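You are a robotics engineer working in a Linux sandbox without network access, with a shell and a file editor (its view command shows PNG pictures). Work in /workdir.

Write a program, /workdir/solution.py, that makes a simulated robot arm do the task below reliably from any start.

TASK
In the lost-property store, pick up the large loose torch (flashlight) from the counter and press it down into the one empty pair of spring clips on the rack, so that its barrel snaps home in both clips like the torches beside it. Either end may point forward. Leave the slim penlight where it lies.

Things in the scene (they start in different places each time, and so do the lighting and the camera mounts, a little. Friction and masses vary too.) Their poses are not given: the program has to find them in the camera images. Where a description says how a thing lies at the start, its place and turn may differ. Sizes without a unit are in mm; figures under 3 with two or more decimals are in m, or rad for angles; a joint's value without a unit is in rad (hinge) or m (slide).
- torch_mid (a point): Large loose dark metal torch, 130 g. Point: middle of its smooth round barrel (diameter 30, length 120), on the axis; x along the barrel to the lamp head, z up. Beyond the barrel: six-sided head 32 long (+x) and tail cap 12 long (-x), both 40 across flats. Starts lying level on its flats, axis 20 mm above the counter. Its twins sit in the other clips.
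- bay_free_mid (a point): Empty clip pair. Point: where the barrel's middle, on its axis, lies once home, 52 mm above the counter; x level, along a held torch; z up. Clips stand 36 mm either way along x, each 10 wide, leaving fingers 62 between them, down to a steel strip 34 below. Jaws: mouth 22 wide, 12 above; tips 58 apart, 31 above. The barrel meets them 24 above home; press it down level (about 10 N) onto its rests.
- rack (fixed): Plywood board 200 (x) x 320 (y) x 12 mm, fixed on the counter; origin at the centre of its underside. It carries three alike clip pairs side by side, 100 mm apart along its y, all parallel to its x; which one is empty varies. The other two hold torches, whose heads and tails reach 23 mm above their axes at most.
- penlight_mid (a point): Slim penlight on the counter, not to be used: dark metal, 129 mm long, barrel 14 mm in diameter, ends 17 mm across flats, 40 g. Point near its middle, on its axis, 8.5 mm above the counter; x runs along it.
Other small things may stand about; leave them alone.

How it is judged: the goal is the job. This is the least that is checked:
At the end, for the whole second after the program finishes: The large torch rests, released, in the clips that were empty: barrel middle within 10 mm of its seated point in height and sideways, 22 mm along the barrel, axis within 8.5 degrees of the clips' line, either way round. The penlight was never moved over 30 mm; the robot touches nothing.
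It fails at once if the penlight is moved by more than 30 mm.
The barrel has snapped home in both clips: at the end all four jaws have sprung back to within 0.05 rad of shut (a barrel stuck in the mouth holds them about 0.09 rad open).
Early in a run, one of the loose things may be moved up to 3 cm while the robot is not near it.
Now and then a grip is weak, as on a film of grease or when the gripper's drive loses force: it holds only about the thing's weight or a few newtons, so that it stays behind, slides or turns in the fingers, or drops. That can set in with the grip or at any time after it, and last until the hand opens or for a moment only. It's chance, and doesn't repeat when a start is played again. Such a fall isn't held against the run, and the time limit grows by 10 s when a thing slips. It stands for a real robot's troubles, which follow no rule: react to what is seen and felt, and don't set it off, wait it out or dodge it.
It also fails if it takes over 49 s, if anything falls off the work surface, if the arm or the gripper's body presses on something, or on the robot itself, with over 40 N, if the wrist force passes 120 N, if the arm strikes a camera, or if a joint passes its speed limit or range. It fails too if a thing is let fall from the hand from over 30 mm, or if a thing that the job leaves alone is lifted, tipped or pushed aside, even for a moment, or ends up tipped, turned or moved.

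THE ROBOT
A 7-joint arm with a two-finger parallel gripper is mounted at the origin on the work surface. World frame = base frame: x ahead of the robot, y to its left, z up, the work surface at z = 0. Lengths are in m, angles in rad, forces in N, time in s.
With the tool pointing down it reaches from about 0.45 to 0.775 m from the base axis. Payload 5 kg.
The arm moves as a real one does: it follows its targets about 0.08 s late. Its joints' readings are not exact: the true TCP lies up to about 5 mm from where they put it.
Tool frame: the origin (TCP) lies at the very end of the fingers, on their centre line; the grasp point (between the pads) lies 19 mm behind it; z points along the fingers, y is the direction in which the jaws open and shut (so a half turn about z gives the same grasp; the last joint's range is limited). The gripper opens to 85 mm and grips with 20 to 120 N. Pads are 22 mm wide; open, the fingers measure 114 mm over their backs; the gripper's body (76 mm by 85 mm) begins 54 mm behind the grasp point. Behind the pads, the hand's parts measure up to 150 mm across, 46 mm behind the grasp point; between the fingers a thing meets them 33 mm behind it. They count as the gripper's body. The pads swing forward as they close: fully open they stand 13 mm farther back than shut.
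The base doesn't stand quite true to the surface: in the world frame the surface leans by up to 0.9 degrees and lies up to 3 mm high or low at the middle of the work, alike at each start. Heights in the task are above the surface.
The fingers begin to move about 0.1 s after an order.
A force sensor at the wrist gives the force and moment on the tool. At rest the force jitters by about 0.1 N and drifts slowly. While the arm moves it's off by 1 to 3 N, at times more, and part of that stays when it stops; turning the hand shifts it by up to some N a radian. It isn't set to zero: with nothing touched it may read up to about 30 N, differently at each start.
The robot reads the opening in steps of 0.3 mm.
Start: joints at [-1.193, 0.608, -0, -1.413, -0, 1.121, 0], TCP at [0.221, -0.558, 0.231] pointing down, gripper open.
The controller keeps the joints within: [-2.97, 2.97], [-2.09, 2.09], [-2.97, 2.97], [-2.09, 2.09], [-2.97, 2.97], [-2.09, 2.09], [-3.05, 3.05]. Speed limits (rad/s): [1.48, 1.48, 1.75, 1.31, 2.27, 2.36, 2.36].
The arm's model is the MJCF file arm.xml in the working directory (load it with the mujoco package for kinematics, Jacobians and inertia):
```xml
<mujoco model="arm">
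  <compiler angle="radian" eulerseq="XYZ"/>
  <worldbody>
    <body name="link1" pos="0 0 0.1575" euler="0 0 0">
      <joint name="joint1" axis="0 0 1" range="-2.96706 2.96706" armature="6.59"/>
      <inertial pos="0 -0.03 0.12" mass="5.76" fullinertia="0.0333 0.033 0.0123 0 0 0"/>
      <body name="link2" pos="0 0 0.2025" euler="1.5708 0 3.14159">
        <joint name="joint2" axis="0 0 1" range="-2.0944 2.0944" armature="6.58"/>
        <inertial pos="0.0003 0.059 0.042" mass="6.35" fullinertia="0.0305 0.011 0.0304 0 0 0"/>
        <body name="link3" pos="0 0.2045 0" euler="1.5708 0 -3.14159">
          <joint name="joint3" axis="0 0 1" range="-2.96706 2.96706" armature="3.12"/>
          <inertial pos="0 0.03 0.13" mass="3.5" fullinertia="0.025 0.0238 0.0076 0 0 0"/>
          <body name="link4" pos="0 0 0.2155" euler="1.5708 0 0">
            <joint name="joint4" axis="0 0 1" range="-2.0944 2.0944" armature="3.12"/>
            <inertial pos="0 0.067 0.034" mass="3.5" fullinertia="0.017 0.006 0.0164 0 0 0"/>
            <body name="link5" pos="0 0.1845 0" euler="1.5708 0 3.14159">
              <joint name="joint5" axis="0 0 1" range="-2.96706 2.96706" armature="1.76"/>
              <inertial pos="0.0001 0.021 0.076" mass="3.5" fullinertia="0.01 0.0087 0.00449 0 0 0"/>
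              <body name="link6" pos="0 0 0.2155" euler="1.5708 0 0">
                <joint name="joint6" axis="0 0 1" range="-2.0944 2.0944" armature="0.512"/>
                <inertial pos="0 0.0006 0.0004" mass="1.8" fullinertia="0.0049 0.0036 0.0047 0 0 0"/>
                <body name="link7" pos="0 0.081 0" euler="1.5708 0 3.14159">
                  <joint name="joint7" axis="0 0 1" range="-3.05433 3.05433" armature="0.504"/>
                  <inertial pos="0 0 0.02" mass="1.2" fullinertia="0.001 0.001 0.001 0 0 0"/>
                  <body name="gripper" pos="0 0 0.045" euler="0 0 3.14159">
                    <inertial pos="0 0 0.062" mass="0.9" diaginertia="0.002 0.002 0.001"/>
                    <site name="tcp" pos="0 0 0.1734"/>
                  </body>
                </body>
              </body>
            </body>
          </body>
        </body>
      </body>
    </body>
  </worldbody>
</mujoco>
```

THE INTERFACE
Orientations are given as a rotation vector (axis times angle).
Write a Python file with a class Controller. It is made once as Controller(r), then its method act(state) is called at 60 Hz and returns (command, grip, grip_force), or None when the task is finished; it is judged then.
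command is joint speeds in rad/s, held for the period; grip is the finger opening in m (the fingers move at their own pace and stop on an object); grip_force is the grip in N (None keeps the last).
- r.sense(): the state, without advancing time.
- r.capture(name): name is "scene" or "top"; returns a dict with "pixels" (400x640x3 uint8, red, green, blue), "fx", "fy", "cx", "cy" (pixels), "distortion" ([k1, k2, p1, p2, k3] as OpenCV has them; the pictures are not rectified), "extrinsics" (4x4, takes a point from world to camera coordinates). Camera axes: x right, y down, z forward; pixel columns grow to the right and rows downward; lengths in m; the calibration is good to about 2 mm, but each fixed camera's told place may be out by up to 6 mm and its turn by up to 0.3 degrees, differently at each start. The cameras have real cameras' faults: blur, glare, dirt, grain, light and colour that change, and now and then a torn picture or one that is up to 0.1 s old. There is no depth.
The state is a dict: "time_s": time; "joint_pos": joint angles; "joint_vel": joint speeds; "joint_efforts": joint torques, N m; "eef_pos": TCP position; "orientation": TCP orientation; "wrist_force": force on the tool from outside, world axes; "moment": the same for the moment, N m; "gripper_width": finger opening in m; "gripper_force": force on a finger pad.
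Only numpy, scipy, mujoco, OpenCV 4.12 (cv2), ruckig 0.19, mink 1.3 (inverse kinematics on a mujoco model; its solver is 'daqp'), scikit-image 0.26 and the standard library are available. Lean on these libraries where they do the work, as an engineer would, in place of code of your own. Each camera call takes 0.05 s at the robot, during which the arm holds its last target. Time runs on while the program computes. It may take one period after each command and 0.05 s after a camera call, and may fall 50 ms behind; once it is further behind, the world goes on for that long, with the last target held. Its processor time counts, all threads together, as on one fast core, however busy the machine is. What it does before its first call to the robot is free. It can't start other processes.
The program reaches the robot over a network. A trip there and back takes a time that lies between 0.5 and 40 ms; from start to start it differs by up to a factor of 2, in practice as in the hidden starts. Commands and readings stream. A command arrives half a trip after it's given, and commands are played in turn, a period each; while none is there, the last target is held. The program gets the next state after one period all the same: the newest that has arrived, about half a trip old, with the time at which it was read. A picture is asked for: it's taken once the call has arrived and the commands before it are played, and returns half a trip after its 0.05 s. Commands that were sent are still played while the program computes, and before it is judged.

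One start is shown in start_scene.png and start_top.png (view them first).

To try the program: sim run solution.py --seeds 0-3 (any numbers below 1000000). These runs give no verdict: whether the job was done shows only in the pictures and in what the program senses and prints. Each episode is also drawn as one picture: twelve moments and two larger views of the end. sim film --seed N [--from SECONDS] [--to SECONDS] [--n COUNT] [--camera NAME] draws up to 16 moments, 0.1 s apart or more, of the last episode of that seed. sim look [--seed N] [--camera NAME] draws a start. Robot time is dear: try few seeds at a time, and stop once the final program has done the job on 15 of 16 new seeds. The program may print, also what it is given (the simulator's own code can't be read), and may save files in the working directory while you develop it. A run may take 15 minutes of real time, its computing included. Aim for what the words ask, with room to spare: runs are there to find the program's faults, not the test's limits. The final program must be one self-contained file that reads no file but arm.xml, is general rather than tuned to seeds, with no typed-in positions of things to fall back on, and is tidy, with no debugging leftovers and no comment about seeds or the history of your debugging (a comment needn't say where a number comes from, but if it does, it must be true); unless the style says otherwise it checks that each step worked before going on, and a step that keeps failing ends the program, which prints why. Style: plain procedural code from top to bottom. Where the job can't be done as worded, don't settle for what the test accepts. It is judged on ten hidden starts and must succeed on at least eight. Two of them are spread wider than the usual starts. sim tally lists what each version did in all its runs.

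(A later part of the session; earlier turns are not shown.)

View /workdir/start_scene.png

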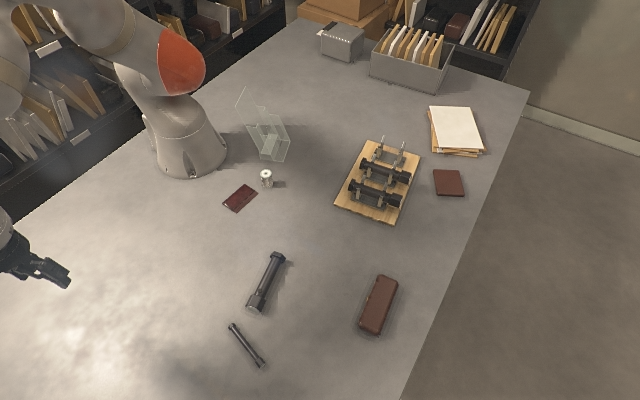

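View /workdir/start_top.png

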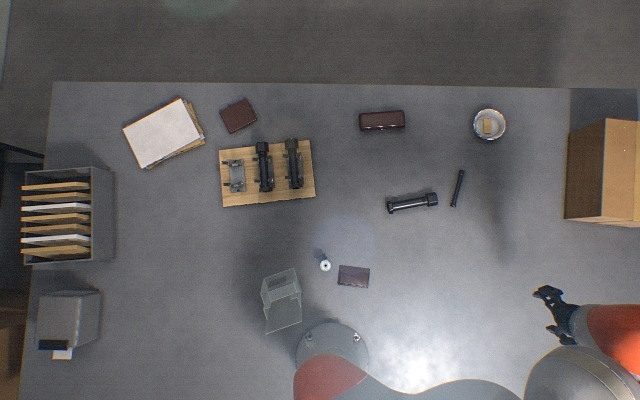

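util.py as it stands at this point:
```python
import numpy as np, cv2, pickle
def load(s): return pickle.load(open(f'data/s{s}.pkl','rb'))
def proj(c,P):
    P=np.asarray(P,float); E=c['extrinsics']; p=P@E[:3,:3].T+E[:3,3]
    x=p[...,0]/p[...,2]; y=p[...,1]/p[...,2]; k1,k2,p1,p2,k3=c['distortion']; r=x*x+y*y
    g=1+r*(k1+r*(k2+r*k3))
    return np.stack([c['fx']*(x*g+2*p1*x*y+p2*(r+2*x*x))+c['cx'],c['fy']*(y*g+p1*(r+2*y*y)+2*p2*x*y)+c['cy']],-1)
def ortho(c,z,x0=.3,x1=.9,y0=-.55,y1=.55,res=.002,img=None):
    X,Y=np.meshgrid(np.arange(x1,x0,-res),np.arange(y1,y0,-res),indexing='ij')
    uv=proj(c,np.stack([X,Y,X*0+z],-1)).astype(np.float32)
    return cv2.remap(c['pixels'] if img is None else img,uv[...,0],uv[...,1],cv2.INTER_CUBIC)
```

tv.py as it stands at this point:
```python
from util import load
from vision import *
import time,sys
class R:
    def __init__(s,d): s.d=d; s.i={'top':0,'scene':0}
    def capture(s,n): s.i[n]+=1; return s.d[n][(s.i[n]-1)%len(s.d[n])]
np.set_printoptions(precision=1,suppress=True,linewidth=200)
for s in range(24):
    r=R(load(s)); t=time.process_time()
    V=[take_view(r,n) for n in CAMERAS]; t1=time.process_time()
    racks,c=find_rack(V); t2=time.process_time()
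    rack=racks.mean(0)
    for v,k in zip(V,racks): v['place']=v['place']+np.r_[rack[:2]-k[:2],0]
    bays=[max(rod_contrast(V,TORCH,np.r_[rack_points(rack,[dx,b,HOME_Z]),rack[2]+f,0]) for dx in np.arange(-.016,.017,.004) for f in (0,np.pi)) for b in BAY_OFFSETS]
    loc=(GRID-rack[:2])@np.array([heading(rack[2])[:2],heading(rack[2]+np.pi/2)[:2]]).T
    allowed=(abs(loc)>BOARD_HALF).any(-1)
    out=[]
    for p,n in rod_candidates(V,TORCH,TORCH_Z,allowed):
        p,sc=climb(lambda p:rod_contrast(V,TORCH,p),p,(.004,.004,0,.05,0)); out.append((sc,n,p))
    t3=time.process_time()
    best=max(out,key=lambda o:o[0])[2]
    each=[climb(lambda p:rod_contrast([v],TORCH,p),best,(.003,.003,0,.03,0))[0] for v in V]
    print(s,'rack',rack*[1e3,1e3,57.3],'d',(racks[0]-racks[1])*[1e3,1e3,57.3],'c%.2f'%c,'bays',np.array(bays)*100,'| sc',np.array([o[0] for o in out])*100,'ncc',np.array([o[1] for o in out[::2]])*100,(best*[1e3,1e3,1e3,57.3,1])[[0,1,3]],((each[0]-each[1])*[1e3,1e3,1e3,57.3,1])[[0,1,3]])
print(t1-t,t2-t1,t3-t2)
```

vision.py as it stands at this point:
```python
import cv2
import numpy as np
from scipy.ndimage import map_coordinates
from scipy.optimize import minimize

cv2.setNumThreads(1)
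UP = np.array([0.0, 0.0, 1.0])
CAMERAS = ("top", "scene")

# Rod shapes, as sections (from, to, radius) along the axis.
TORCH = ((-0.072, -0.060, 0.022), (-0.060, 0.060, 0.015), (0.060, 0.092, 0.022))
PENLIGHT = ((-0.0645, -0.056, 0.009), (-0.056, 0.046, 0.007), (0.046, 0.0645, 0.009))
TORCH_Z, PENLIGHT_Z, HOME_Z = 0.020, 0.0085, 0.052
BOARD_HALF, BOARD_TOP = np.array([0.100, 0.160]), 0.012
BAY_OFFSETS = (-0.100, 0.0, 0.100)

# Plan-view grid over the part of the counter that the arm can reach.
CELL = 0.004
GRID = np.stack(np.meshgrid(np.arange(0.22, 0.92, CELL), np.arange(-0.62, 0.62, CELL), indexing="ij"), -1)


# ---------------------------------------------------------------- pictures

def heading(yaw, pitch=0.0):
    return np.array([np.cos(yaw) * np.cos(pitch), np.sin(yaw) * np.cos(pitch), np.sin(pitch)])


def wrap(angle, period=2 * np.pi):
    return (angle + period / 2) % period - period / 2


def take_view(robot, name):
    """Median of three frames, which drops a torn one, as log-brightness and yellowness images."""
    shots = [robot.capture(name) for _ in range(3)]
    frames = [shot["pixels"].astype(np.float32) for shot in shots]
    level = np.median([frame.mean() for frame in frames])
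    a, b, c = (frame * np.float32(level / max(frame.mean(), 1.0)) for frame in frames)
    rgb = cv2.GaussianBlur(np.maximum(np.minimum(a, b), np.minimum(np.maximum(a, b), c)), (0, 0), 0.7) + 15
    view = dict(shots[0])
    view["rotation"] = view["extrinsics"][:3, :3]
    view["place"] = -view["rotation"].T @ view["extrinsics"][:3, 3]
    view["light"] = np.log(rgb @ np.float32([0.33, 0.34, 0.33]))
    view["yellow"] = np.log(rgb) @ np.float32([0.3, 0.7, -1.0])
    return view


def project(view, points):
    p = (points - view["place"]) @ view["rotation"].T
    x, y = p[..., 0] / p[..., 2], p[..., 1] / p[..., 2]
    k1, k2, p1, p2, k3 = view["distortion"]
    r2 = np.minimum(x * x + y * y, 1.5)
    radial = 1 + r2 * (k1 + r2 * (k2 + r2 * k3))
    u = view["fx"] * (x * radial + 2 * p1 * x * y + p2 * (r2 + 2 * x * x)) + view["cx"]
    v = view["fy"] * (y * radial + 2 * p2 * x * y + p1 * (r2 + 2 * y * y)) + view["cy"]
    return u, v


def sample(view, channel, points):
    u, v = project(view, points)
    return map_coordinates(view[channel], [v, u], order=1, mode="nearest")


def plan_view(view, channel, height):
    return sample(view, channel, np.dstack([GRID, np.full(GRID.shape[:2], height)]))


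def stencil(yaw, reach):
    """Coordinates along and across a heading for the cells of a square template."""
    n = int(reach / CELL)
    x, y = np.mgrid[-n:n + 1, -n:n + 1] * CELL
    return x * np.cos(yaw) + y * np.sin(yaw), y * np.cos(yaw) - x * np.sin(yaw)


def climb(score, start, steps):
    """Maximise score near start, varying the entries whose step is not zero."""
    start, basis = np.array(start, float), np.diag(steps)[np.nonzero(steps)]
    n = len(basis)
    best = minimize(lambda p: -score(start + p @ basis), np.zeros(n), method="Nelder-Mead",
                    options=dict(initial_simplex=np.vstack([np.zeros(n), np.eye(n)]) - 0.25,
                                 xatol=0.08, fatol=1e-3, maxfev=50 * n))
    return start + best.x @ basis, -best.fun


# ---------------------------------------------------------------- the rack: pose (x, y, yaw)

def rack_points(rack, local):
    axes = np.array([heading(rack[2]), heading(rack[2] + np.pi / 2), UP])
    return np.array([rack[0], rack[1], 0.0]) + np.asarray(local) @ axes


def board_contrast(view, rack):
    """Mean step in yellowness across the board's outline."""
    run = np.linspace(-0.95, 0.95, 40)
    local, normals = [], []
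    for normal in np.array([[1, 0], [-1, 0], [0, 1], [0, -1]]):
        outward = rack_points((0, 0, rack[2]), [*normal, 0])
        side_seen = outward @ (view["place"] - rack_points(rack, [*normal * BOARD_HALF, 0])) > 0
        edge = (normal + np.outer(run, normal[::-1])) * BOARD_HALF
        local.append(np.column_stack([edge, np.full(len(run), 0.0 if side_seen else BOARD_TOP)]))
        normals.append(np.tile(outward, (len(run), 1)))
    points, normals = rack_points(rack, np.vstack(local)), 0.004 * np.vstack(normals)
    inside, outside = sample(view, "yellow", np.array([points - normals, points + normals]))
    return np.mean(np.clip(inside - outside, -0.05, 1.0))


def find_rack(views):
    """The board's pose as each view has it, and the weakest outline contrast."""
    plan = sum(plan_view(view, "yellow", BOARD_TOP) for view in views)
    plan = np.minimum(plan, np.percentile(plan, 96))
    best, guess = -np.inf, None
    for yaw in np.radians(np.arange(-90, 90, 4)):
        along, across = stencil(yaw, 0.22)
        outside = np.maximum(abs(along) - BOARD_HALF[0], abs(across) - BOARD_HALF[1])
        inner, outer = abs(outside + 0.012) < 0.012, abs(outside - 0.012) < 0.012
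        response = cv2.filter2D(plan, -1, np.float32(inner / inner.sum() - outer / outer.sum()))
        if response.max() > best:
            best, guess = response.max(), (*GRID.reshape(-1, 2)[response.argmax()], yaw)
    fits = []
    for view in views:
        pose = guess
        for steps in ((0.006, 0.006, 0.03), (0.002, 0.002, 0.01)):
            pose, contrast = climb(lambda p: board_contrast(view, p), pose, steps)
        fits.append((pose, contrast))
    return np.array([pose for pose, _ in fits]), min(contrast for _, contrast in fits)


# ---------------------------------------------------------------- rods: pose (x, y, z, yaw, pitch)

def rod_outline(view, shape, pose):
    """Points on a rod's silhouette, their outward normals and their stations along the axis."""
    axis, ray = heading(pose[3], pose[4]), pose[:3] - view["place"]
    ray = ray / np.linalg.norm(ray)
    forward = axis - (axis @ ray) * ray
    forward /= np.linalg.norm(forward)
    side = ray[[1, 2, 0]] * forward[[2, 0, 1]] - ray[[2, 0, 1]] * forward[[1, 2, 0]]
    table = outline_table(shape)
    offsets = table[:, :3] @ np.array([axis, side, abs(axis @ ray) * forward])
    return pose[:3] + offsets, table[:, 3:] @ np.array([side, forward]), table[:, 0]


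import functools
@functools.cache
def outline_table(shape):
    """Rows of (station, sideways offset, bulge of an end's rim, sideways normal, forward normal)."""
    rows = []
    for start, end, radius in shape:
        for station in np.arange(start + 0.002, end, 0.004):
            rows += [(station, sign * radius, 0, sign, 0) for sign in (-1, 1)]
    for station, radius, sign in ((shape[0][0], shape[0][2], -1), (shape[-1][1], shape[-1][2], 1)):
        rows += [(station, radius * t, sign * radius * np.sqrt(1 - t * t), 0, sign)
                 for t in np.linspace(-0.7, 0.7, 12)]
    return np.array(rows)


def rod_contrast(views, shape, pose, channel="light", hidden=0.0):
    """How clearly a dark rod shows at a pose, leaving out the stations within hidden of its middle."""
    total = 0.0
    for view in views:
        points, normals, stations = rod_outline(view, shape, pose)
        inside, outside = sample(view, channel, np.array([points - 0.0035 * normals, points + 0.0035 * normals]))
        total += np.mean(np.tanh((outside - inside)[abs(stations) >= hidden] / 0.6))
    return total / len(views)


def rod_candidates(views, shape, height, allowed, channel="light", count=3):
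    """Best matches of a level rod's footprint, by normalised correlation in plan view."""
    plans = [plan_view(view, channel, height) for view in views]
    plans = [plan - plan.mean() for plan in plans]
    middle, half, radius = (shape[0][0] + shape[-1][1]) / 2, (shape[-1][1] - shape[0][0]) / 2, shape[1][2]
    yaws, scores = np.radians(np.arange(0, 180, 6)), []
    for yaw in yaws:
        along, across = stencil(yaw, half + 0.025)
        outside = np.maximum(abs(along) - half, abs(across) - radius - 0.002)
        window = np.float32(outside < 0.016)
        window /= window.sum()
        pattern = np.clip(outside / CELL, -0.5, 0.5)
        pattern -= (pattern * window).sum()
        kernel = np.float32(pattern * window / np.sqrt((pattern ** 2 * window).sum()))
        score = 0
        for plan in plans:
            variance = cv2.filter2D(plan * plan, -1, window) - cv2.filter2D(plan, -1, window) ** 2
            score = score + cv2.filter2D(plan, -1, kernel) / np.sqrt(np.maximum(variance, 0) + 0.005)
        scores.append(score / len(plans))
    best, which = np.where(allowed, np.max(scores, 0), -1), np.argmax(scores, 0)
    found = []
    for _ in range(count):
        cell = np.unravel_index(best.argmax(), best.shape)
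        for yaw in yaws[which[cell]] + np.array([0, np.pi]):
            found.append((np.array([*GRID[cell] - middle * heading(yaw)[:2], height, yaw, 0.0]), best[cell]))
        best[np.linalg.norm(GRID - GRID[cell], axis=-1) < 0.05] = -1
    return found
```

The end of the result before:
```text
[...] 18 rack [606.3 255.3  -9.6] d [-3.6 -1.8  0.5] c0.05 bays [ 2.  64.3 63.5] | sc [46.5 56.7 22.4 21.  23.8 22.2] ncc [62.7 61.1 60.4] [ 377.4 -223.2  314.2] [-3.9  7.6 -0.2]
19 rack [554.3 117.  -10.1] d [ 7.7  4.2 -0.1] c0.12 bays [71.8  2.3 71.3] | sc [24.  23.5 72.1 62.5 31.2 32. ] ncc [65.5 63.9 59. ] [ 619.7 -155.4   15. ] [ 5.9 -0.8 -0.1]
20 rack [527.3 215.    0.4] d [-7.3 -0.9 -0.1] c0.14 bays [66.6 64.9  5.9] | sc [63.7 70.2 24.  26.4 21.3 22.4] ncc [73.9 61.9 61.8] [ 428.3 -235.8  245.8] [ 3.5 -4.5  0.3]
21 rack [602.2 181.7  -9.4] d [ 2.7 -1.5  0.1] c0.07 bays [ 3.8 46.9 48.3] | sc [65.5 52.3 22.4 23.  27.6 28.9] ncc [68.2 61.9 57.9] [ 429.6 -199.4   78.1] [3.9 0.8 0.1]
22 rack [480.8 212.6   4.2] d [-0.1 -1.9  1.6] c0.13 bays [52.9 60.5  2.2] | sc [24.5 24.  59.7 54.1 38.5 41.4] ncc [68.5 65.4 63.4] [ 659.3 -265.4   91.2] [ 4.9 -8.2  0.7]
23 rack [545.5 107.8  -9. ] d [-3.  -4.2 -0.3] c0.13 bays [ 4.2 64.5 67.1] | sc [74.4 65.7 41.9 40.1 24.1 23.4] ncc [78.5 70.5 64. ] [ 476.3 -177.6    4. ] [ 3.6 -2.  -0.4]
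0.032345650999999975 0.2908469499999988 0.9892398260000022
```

```bash
cd /workdir; cat >> tv.py <<'E'
E
python - <<'E'
import re
s=open('tv.py').read()
s=s.replace("for s in range(24):","tiles=[]\nfor s in range(24):").replace("    print(s,'rack'","""    al=allowed&(np.linalg.norm(GRID-best[:2]-0.01*heading(best[3])[:2],axis=-1)>0.035)
    po=[climb(lambda p:rod_contrast(V,PENLIGHT,p),p,(.003,.003,0,.05,0))+(n,) for p,n in rod_candidates(V,PENLIGHT,PENLIGHT_Z,al)[::2]]
    pen=max(po,key=lambda o:o[1])[0]
    print(s,[(round(o[1],2),round(o[2],2)) for o in po])
    row=[]
    for v in V:
        im=cv2.resize(v['pixels'],None,fx=4,fy=4,interpolation=cv2.INTER_CUBIC)
        pts=np.vstack([rod_outline(v,TORCH,best)[0],rod_outline(v,PENLIGHT,pen)[0],rack_points(rack,[[a*.1,b*.16,.012] for a in (-1,1) for b in (-1,1)])])
        u,w=project(v,pts)
        for a,b in zip(u,w): cv2.circle(im,(int(a*4+2),int(b*4+2)),1,(0,255,0),-1)
        u,w=project(v,best[:3]); u=int(u*4);w=int(w*4); im=np.pad(im,((200,200),(200,200),(0,0)))
        row.append(im[w+50:w+350,u+50:u+350])
    tiles.append(np.hstack(row))
    if 0: print(s,'rack'""")
s+="cv2.imwrite('pics/z.png',np.vstack([np.hstack(tiles[i:i+3]) for i in range(0,24,3)])[...,::-1])\n"
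open('tv2.py','w').write(s)
E
python tv2.py
```

View /workdir/pics/z.png

```text
0 [(np.float64(0.61), np.float32(0.74)), (np.float64(0.31), np.float32(0.64)), (np.float64(0.36), np.float32(0.57))]
1 [(np.float64(0.53), np.float32(0.73)), (np.float64(0.33), np.float32(0.66)), (np.float64(0.34), np.float32(0.6))]
2 [(np.float64(0.72), np.float32(0.84)), (np.float64(0.51), np.float32(0.66)), (np.float64(0.38), np.float32(0.65))]
3 [(np.float64(0.76), np.float32(0.88)), (np.float64(0.39), np.float32(0.7)), (np.float64(0.36), np.float32(0.67))]
4 [(np.float64(0.33), np.float32(0.66)), (np.float64(0.5), np.float32(0.66)), (np.float64(0.36), np.float32(0.56))]
5 [(np.float64(0.58), np.float32(0.8)), (np.float64(0.35), np.float32(0.61)), (np.float64(0.34), np.float32(0.59))]
6 [(np.float64(0.7), np.float32(0.86)), (np.float64(0.28), np.float32(0.63)), (np.float64(0.28), np.float32(0.59))]
7 [(np.float64(0.56), np.float32(0.77)), (np.float64(0.39), np.float32(0.71)), (np.float64(0.41), np.float32(0.64))]
8 [(np.float64(0.69), np.float32(0.82)), (np.float64(0.35), np.float32(0.56)), (np.float64(0.34), np.float32(0.55))]
9 [(np.float64(0.46), np.float32(0.66)), (np.float64(0.4), np.float32(0.66)), (np.float64(0.35), np.float32(0.63))]
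10 [(np.float64(0.58), np.float32(0.76)), (np.float64(0.37), np.float32(0.67)), (np.float64(0.28), np.float32(0.63))]
11 [(np.float64(0.59), np.float32(0.86)), (np.float64(0.59), np.float32(0.56)), (np.float64(0.59), np.float32(0.55))]
12 [(np.float64(0.62), np.float32(0.85)), (np.float64(0.21), np.float32(0.54)), (np.float64(0.39), np.float32(0.53))]
13 [(np.float64(0.57), np.float32(0.82)), (np.float64(0.33), np.float32(0.65)), (np.float64(0.32), np.float32(0.61))]
14 [(np.float64(0.72), np.float32(0.88)), (np.float64(0.51), np.float32(0.75)), (np.float64(0.48), np.float32(0.6))]
15 [(np.float64(0.72), np.float32(0.9)), (np.float64(0.4), np.float32(0.63)), (np.float64(0.72), np.float32(0.57))]
16 [(np.float64(0.62), np.float32(0.83)), (np.float64(0.2), np.float32(0.55)), (np.float64(0.22), np.float32(0.52))]
17 [(np.float64(0.67), np.float32(0.82)), (np.float64(0.44), np.float32(0.68)), (np.float64(0.39), np.float32(0.68))]
18 [(np.float64(0.5), np.float32(0.79)), (np.float64(0.39), np.float32(0.67)), (np.float64(0.28), np.float32(0.63))]
19 [(np.float64(0.64), np.float32(0.83)), (np.float64(0.24), np.float32(0.56)), (np.float64(0.37), np.float32(0.56))]
20 [(np.float64(0.54), np.float32(0.8)), (np.float64(0.31), np.float32(0.57)), (np.float64(0.29), np.float32(0.52))]
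21 [(np.float64(0.53), np.float32(0.79)), (np.float64(0.36), np.float32(0.6)), (np.float64(0.33), np.float32(0.59))]
22 [(np.float64(0.67), np.float32(0.9)), (np.float64(0.46), np.float32(0.74)), (np.float64(0.48), np.float32(0.71))]
23 [(np.float64(0.75), np.float32(0.89)), (np.float64(0.36), np.float32(0.66)), (np.float64(0.4), np.float32(0.61))]
0.012929221999996798 0.24041074200000168 0.7965249700000001
```

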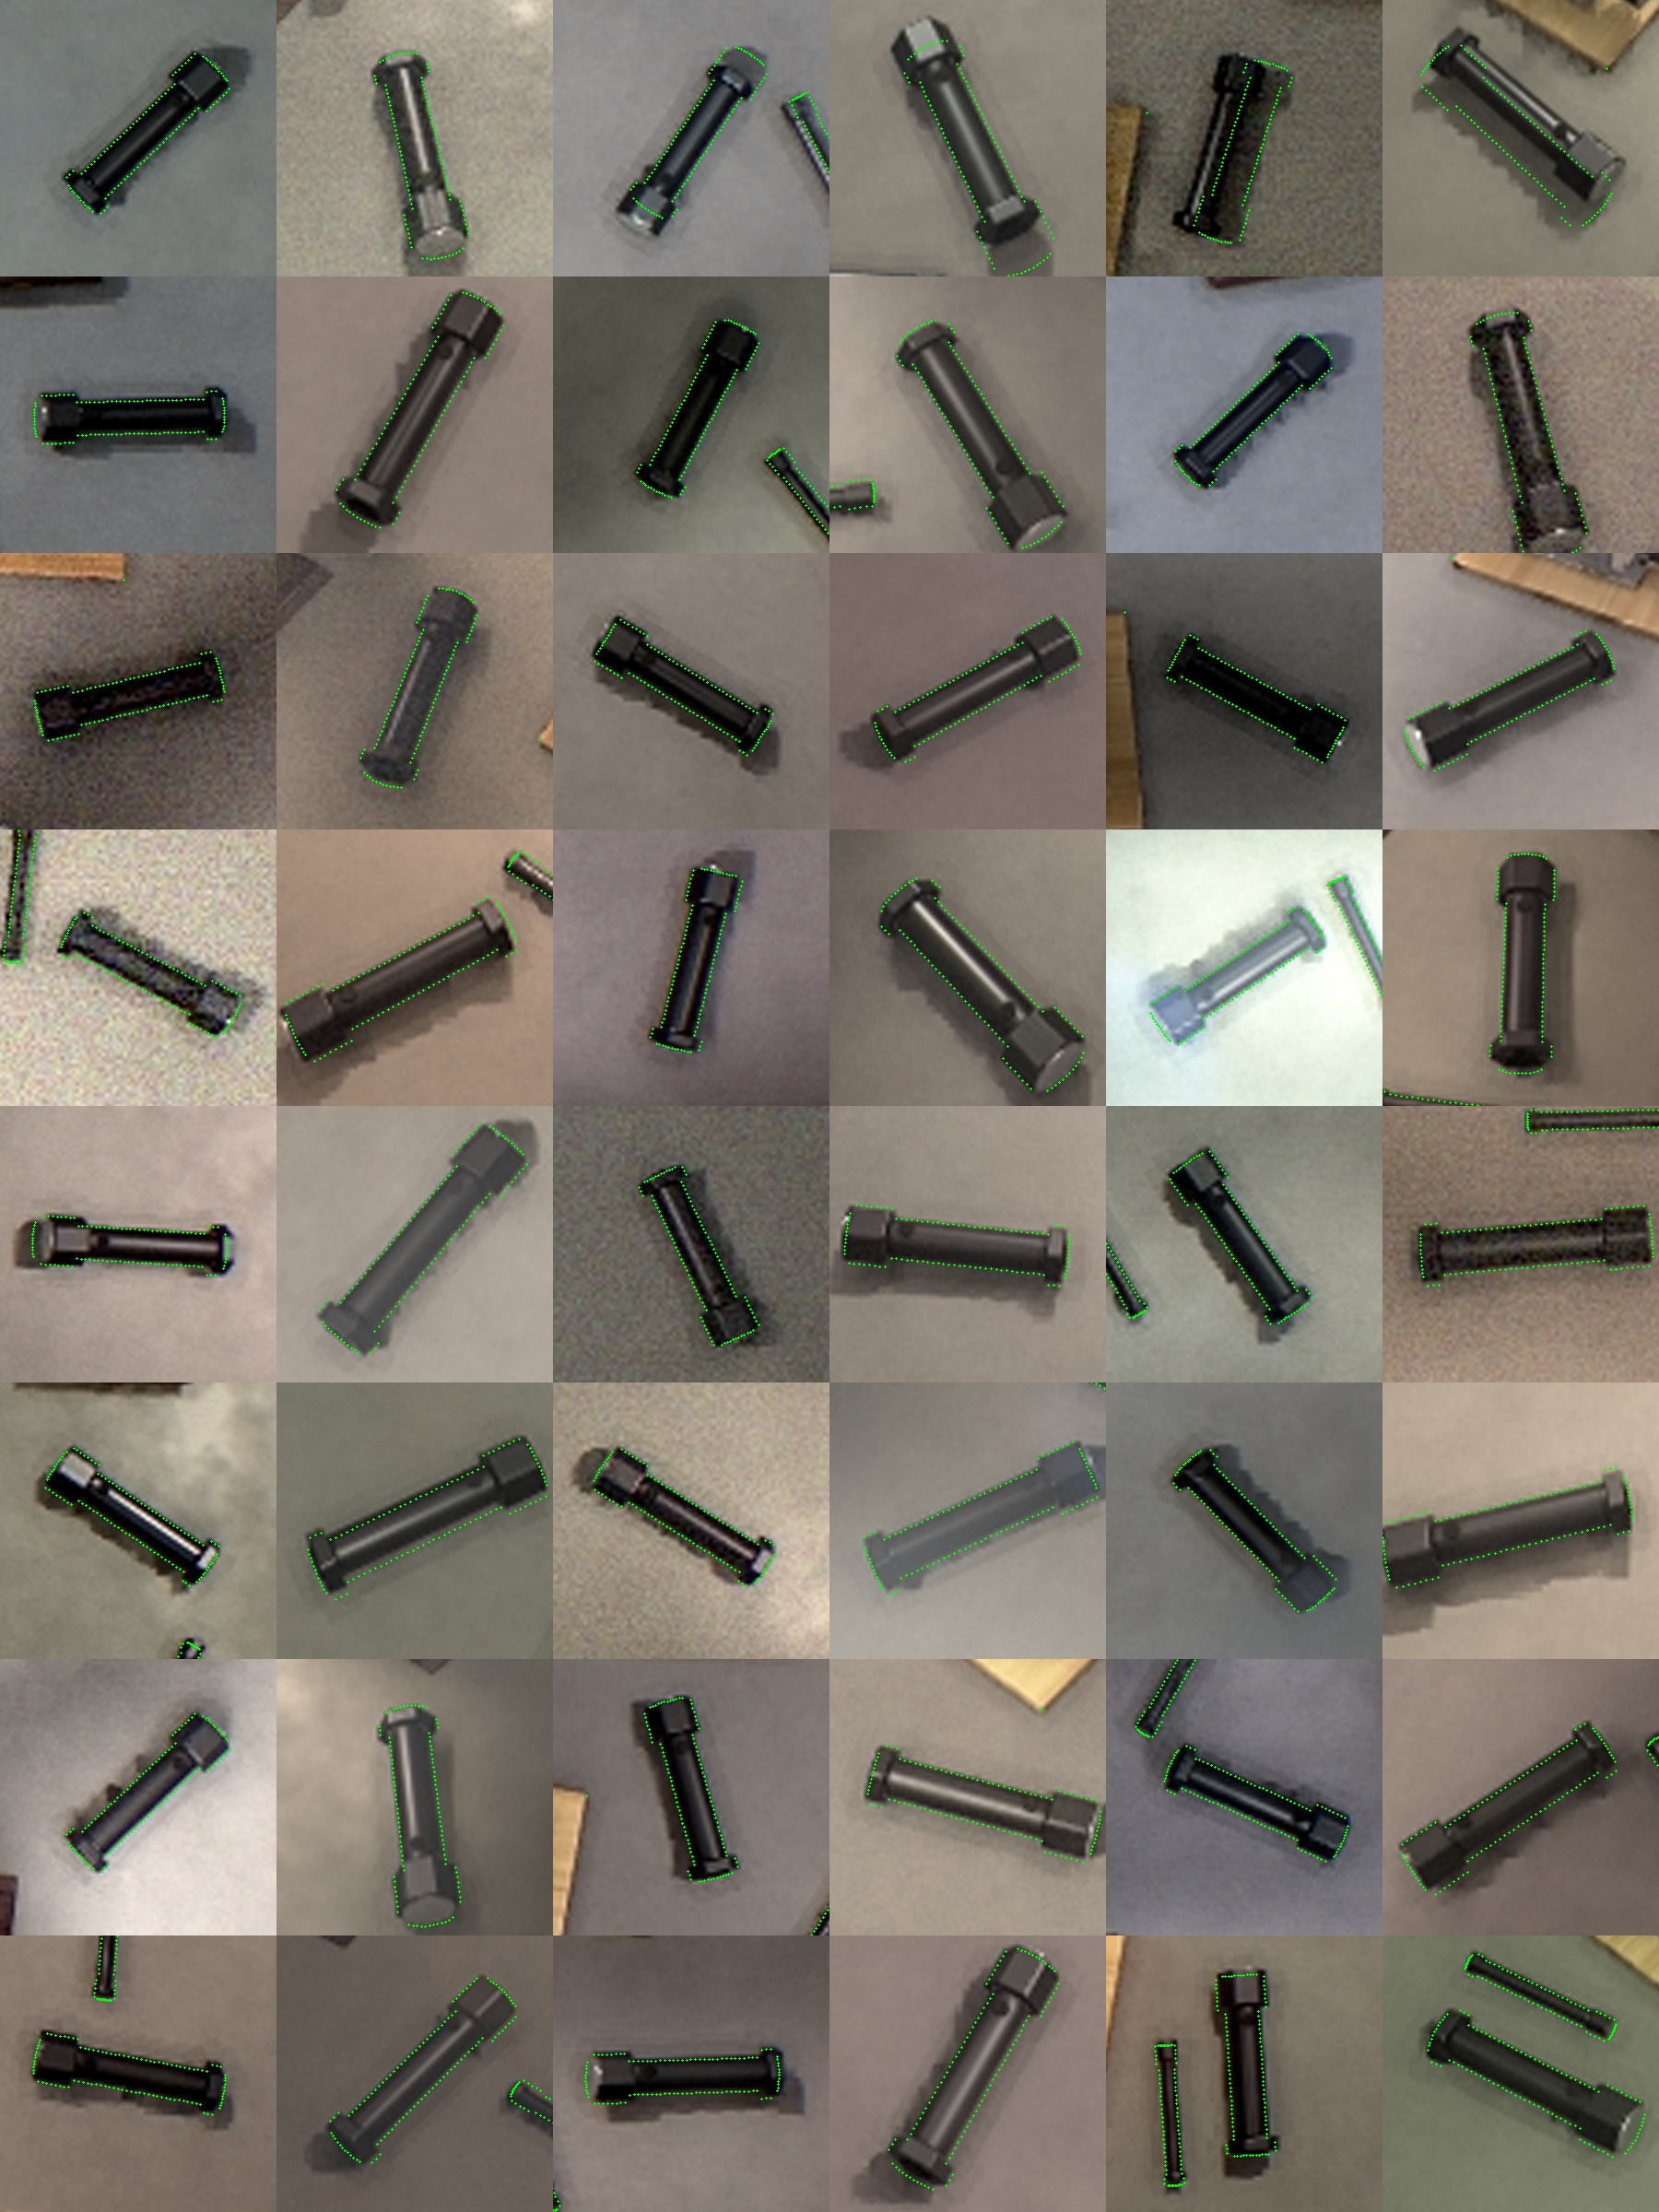

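```bash
cd /workdir; python - <<'E'
s=open('vision.py').read()
a=s.index('def rod_contrast'); b=s.index('def rod_candidates')
s=s[:a]+'''def rod_contrast(views, shape, pose, shifts=np.zeros((1, 3)), hidden=0.0):
    """How clearly a dark rod shows at each shift of a pose, ignoring stations within hidden of its middle."""
    total = 0.0
    for view in views:
        points, normals, stations = rod_outline(view, shape, pose)
        seen = abs(stations) >= hidden
        points, normals = points[seen], 0.0035 * normals[seen]
        u, v = project(view, np.vstack([points - normals, points + normals, pose[:3] + shifts, pose[:3]]))
        n = len(points)
        u, v = (np.float32(w[:2 * n] + w[2 * n:-1, None] - w[-1]) for w in (u, v))
        light = cv2.remap(view["light"], u, v, cv2.INTER_LINEAR, borderMode=cv2.BORDER_REPLICATE)
        total = total + np.tanh((light[:, n:] - light[:, :n]) / 0.6).mean(axis=1)
    return total / len(views)


def fit_rod(views, shape, guess, reach, turns, hidden=0.0):
    """Best level pose within reach of a guess and at one of the given turns, and its contrast."""
    span = np.arange(-reach, reach + 1e-6, 0.003)
    shifts = np.stack(np.meshgrid(span, span, [0.0]), -1).reshape(-1, 3)
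    poses = [guess + [0, 0, 0, turn, 0] for turn in turns]
    scores = np.array([rod_contrast(views, shape, pose, shifts, hidden) for pose in poses])
    turn, shift = np.unravel_index(scores.argmax(), scores.shape)
    return climb(lambda p: rod_contrast(views, shape, p, hidden=hidden)[0],
                 poses[turn] + [*shifts[shift], 0, 0], (0.002, 0.002, 0, 0.03, 0))


'''+s[b:]
open('vision.py','w').write(s)
s=open('tv2.py').read()
s=s.replace("p,sc=climb(lambda p:rod_contrast(V,TORCH,p),p,(.004,.004,0,.05,0))","p,sc=fit_rod(V,TORCH,p,.03,(-.08,0,.08))").replace("if 0: print(s,'rack'","print(s,'rack'").replace("    print(s,[(r","    #print(s,[(r")
s=s.replace("rod_contrast([v],TORCH,p)","rod_contrast([v],TORCH,p)[0]").replace("rod_contrast(V,PENLIGHT,p)","rod_contrast(V,PENLIGHT,p)[0]").replace("rack[2]+f,0])","rack[2]+f,0])[0]")
open('tv2.py','w').write(s)
from util import *
d=load(2)
cv2.imwrite('pics/y.png',np.vstack([np.hstack([ortho(c,.02,.5,.8,-.25,.05,.001) for c in d[n]]) for n in ('top','scene')])[...,::-1])
E
python tv2.py | cut -d'|' -f2
```

View /workdir/pics/y.png

```text
 sc [47.7 46.8 55.8 68.9 28.2 28. ] ncc [68.4 66.1 63.5] [ 479.5 -102.1  313.4] [-0.8  5.9  0.4]
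 sc [64.6 57.2 32.8 30.2 22.3 20.8] ncc [65.8 55.1 54.3] [ 578.5 -217.9  144.6] [ 5.7 -0.5 -0.2]
 sc [56.5 66.  31.5 31.5 42.3 40.1] ncc [68.1 65.6 64.7] [620.6 -74.7 343.9] [ 5.4  2.  -0.1]
 sc [76.6 67.1 29.6 30.3 33.9 35.8] ncc [76.9 66.1 63.8] [ 609.2 -281.7   93. ] [ 4.7 -4.8  0.1]
 sc [66.7 75.3 15.1 15.3 32.5 29.3] ncc [78.  58.8 58.7] [ 593.7 -224.4  332.2] [-3.8  4.1 -0.8]
 sc [64.  77.3 26.3 24.5 43.4 41.6] ncc [76.  64.9 63.2] [ 657.5 -220.4  312.9] [-2.7  1.2 -0. ]
 sc [62.7 54.1 26.9 27.5 36.3 34.1] ncc [72.7 66.9 62.7] [446.8 -97.1 103.8] [ 3.  -1.4  0.2]
 sc [71.4 64.2 28.  28.4 37.8 40.2] ncc [70.4 65.5 65.2] [535.8 -62.8  59.5] [5.7 0.8 0.8]
 sc [67.6 74.6 31.6 31.6 27.3 27.6] ncc [82.5 68.6 59.5] [565.4 -34.4 242.6] [2.3 2.1 0.4]
 sc [60.6 69.6 45.3 44.  31.6 31.9] ncc [73.3 63.2 56.2] [ 526.9 -225.8  240.3] [ 4.7  3.3 -0.5]
 sc [43.3 42.5 57.3 69.5 30.6 30.2] ncc [70.2 59.4 58.7] [ 451.8 -393.1  345.9] [-0.2  2.6 -0.2]
 sc [55.8 49.  28.8 26.  21.6 21. ] ncc [67.1 61.1 59.3] [ 472.5 -164.6  123.1] [ 2.3 -3.5 -0.3]
 sc [68.  57.3 28.  27.6 30.9 31.7] ncc [71.3 66.5 59.6] [ 467.2 -377.7   86.8] [0.8 2.  0.5]
 sc [28.  27.6 59.5 69.6 35.  31.9] ncc [67.7 67.7 64.1] [ 549.8 -154.3  204.4] [ 2.5 -0.2  0. ]
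 sc [77.4 69.3 38.8 38.3 28.9 28.3] ncc [75.8 69.2 61.5] [ 508.8 -224.7   35.8] [4.5 0.5 0.1]
 sc [54.5 50.6 29.7 28.1 31.6 31.1] ncc [64.7 64.5 63.9] [ 617.5 -254.7   56.1] [ 5.5 -4.1  0.3]
 sc [56.9 49.9 24.9 26.6 21.5 20.2] ncc [72.7 59.6 58.6] [ 442.9 -283.    56. ] [ 0.1 -2.9  0.6]
 sc [61.1 68.3 43.5 41.2 30.3 29.9] ncc [70.2 69.6 61.7] [ 480.9 -348.   224.7] [ 0.2  1.6 -0.3]
 sc [46.5 56.7 22.4 21.1 23.8 24.4] ncc [62.7 61.1 60.4] [ 377.4 -223.2  314.4] [-3.8  7.5 -0.1]
 sc [27.1 28.5 72.2 62.5 32.6 34.3] ncc [65.5 63.9 59. ] [ 619.8 -155.3   14.9] [ 5.9 -0.7 -0.2]
 sc [63.7 70.2 24.4 26.4 23.  24.1] ncc [73.9 61.9 61.8] [ 428.4 -235.8  245.8] [ 3.3 -4.5  0.4]
 sc [65.5 57.8 24.8 26.8 27.7 28.9] ncc [68.2 61.9 57.9] [ 429.5 -199.4   78.1] [4.3 0.9 0.2]
 sc [27.8 27.4 59.7 54.2 40.4 42.5] ncc [68.5 65.4 63.4] [ 659.3 -265.3   91.2] [ 4.7 -8.4  0.7]
 sc [74.4 68.2 41.9 40.4 30.3 30. ] ncc [78.5 70.5 64. ] [ 476.1 -177.6    3.9] [ 3.9 -2.1 -0.8]
0.012791210999999691 0.24739705300000026 0.8979319969999935
```

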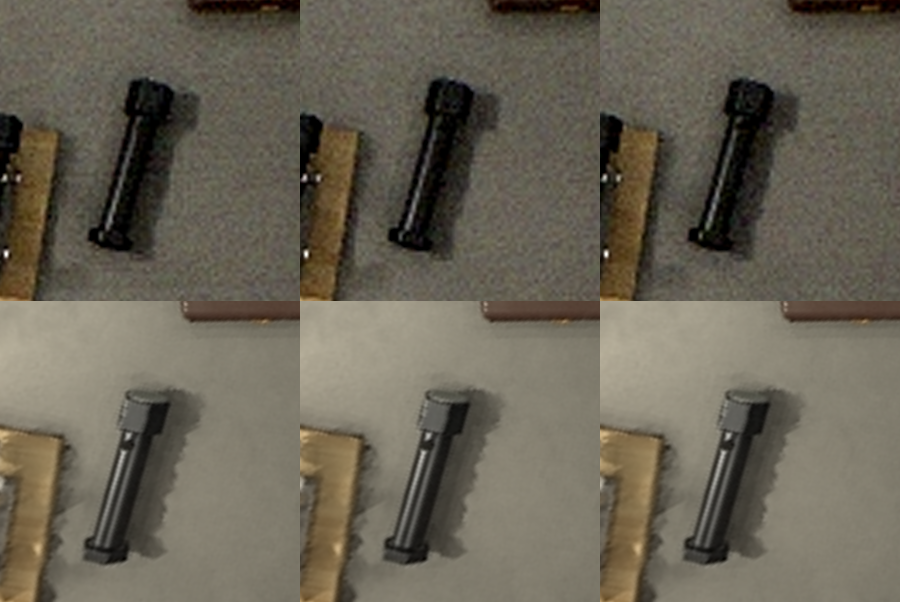

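```bash
cd /workdir; cat > exp_motion.py <<'E'
import mink, mujoco, ruckig, pickle, types
DT=1/60
SPEED_LIMITS=np.array([1.48, 1.48, 1.75, 1.31, 2.27, 2.36, 2.36])
def make_arm(state):
    model=mujoco.MjModel.from_xml_path("arm.xml")
    arm=types.SimpleNamespace(state=state,opening=0.085,grip_force=40.0,tag='')
    arm.config=mink.Configuration(model,state["joint_pos"])
    arm.tool=mink.FrameTask("tcp","site",position_cost=10.0,orientation_cost=1.0)
    arm.elbow=mink.PostureTask(model,cost=[0,0,0.3,0,0,0,0]); arm.elbow.set_target(np.zeros(7))
    arm.limits=[mink.ConfigurationLimit(model,min_distance_from_limits=0.03),mink.VelocityLimit(model,{f"joint{i+1}":0.8*v for i,v in enumerate(SPEED_LIMITS)})]
    T=arm.config.get_transform_frame_to_world("tcp","site"); x=T.rotation().as_matrix()[:,0]
    arm.pose=np.array([*T.translation(),np.arctan2(x[1],x[0]),0.0])
    return arm
def tool_axes(pose):
    x,y=heading(pose[3],pose[4]),heading(pose[3]-np.pi/2)
    return np.column_stack([x,y,np.cross(x,y)])
def step(arm,pose):
    arm.pose=np.array(pose,float)
    arm.tool.set_target(mink.SE3.from_rotation_and_translation(mink.SO3.from_matrix(tool_axes(pose)),arm.pose[:3]))
    v=mink.solve_ik(arm.config,[arm.tool,arm.elbow],DT,"daqp",damping=1e-4,limits=arm.limits)
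    arm.config.integrate_inplace(v,DT)
    return v,arm.opening,arm.grip_force
def wait(arm,t):
    for _ in range(round(t/DT)): yield step(arm,arm.pose)
def move(arm,goal,pace=1.0):
    pol=lambda p:[np.arctan2(p[1],p[0]),np.hypot(p[0],p[1]),*p[2:]]
    inp=ruckig.InputParameter(5); inp.current_position=pol(arm.pose); inp.target_position=pol(goal)
    lim=np.array([0.8,0.25,0.25,1.2,0.6])
    inp.max_velocity=list(lim*pace); inp.max_acceleration=list(lim*3); inp.max_jerk=list(lim*25); inp.synchronization=ruckig.Synchronization.Phase
    tr=ruckig.Trajectory(5); ruckig.Ruckig(5).calculate(inp,tr)
    for t in np.arange(DT,tr.duration+DT,DT):
        a,r,*rest=tr.at_time(min(t,tr.duration))[0]
        yield step(arm,[r*np.cos(a),r*np.sin(a),*rest])
def wrench(arm,t=0.2):
    w=[]
    for c in wait(arm,t):
        yield c; w.append(np.r_[arm.state['wrist_force'],arm.state['moment']])
    return np.mean(w,0)
def job(r,arm,out):
    V=[take_view(r,n) for n in CAMERAS]
    racks,c=find_rack(V); rack=racks.mean(0)
    for v,k in zip(V,racks): v['place']=v['place']+np.r_[rack[:2]-k[:2],0]
    out['V0']=V; out['rack']=rack
    bays=[max(rod_contrast(V,TORCH,np.r_[rack_points(rack,[dx,b,HOME_Z]),rack[2]+f,0])[0] for dx in np.arange(-.016,.017,.004) for f in (0,np.pi)) for b in BAY_OFFSETS]
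    home=rack_points(rack,[0,BAY_OFFSETS[np.argmin(bays)],HOME_Z]); out['home']=home
    loc=(GRID-rack[:2])@np.array([heading(rack[2])[:2],heading(rack[2]+np.pi/2)[:2]]).T
    allowed=(abs(loc)>BOARD_HALF).any(-1)
    torch=max((fit_rod(V,TORCH,p,.03,(-.08,0,.08)) for p,n in rod_candidates(V,TORCH,TORCH_Z,allowed)),key=lambda o:o[1])[0]
    print('t',r.sense()['time_s'],torch,home)
    def snap(n):
        v=[take_view(r,n) for n in CAMERAS]
        for a,b in zip(v,V): a['place']=b['place']
        out[n]=(v,arm.pose.copy()); return v
    yaw=rack[2]+wrap(torch[3]-rack[2],np.pi)
    az=np.arctan2(torch[1],torch[0]); arm.opening=0.056
    arm.tag='hover'
    yield from move(arm,[*(torch[:2]+0.09*heading(az+np.pi/2)[:2]),0.13,yaw,0]); yield from wait(arm,.2)
    v=snap('hover')
    t2,sc=fit_rod(v[1:],TORCH,torch,.036,(-.2,-.1,0,.1,.2)); t1,sc1=fit_rod(V[1:],TORCH,torch,.006,(0,))
    print('moved',t2-t1,sc,sc1); torch=torch+t2-t1; out['torch']=torch
    yaw=yaw+wrap(torch[3]-yaw,np.pi)
    yield from move(arm,[*torch[:2],0.08,yaw,0]); yield from move(arm,[*torch[:2],0.015,yaw,0],.5); yield from wait(arm,.1)
    w0=yield from wrench(arm); arm.tag='touch'
    while arm.state['wrist_force'][2]-w0[2]<4 and arm.pose[2]>-0.025:
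        yield step(arm,arm.pose-[0,0,.015*DT,0,0])
    z=arm.state['eef_pos'][2]; print('touch',z,arm.pose[2])
    yield from wait(arm,.3)
    yield from move(arm,[*torch[:2],z+.008,yaw,0]); arm.tag='close'; yield from wait(arm,.3); arm.opening=0; arm.grip_force=60
    yield from wait(arm,.9); print('width',arm.state['gripper_width'],arm.state['gripper_force']); arm.tag='lift'
    yield from move(arm,[*torch[:2],.07,yaw,0]); yield from wait(arm,.4);  arm.tag='turn'
    yield from move(arm,[*torch[:2],.125,rack[2],0]); yield from wait(arm,.2); snap('held'); arm.tag='carry'
    yield from move(arm,[*home[:2],.125,rack[2],0]); yield from wait(arm,.2); snap('above')
    yield from move(arm,[*home[:2],.08,rack[2],0]); yield from wait(arm,.1)
    w0=yield from wrench(arm); arm.tag='press'
    while arm.state['wrist_force'][2]-w0[2]<28 and arm.pose[2]>0.015:
        yield step(arm,arm.pose-[0,0,.015*DT,0,0])
    yield from wait(arm,.4); arm.tag='open'; arm.opening=.052
    yield from wait(arm,.6); arm.tag='up'
    yield from move(arm,[*home[:2],.14,rack[2],0]); yield from wait(arm,.2); snap('up')
    yield from move(arm,[.3,-.45,.2,-.7,0]); yield from wait(arm,.2); snap('end')
class Controller:
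    def __init__(s,r):
        s.arm=make_arm(r.sense()); s.out={'log':[]}; s.g=job(r,s.arm,s.out)
    def act(s,st):
        s.arm.state=st; s.out['log'].append((s.arm.tag,s.arm.pose.copy(),st))
        c=next(s.g,None)
        if c is None:
            import time; f='data/r%d.pkl'%time.time_ns(); pickle.dump(s.out,open(f,'wb')); print(f)
        return c
E
cat vision.py exp_motion.py > exp.py; sim run exp.py --seeds 3-5
```

```text
seed 3: ran (23.07 s, 0.59 s of it while the program computed)
  peaks (forces smoothed over 0.04 s; joint_speed as a share of its limit): {'wrist_N': 53.9, 'joint_speed': 0.59}
  printed:
    t 0.9583 [ 0.6091814  -0.28173127  0.02        1.62261871  0.        ] [0.51267922 0.12838606 0.052     ]
    moved [ 0.02097375 -0.00825905  0.         -0.00458269  0.        ] 0.8038870692253113 0.803733766078949
    touch 0.002523654808588266 0.0012499999999999844
    width 0.028188 59.23446714878082
    data/r1799218634265444201.pkl
seed 4: ran (21.72 s, 0.52 s of it while the program computed)
  peaks (forces smoothed over 0.04 s; joint_speed as a share of its limit): {'wrist_N': 55.35, 'joint_speed': 0.54}
  printed:
    t 0.875 [ 0.59413648 -0.22469243  0.02        5.7978683   0.        ] [0.55813744 0.11210384 0.052     ]
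    moved [ 6.14338294e-05  2.60345715e-04  0.00000000e+00 -4.01174894e-03
      0.00000000e+00] 0.6701905727386475 0.6313825845718384
    touch 0.0015019723378026928 0.0002499999999999844
    width 0.028449 58.05458664894104
    data/r1799218633293466812.pkl
seed 5: ran (22.92 s, 0.51 s of it while the program computed)
  peaks (forces smoothed over 0.04 s; joint_speed as a share of its limit): {'wrist_N': 59.42, 'joint_speed': 0.54}
  printed:
    t 0.9167 [ 0.65739566 -0.22050107  0.02        5.46300799  0.        ] [0.52909663 0.19713562 0.052     ]
    moved [-0.0006325   0.00082952  0.          0.00873557  0.        ] 0.7027733325958252 0.682550311088562
    touch 0.0021300674778192315 0.0007499999999999844
    width 0.028188 59.15422260761261
    data/r1799218634361458358.pkl
seed 3 drawn, picture: /workdir/pics/film_27_3.png
seed 4 drawn, picture: /workdir/pics/film_27_4.png
seed 5 drawn, picture: /workdir/pics/film_27_5.png
3 run
```

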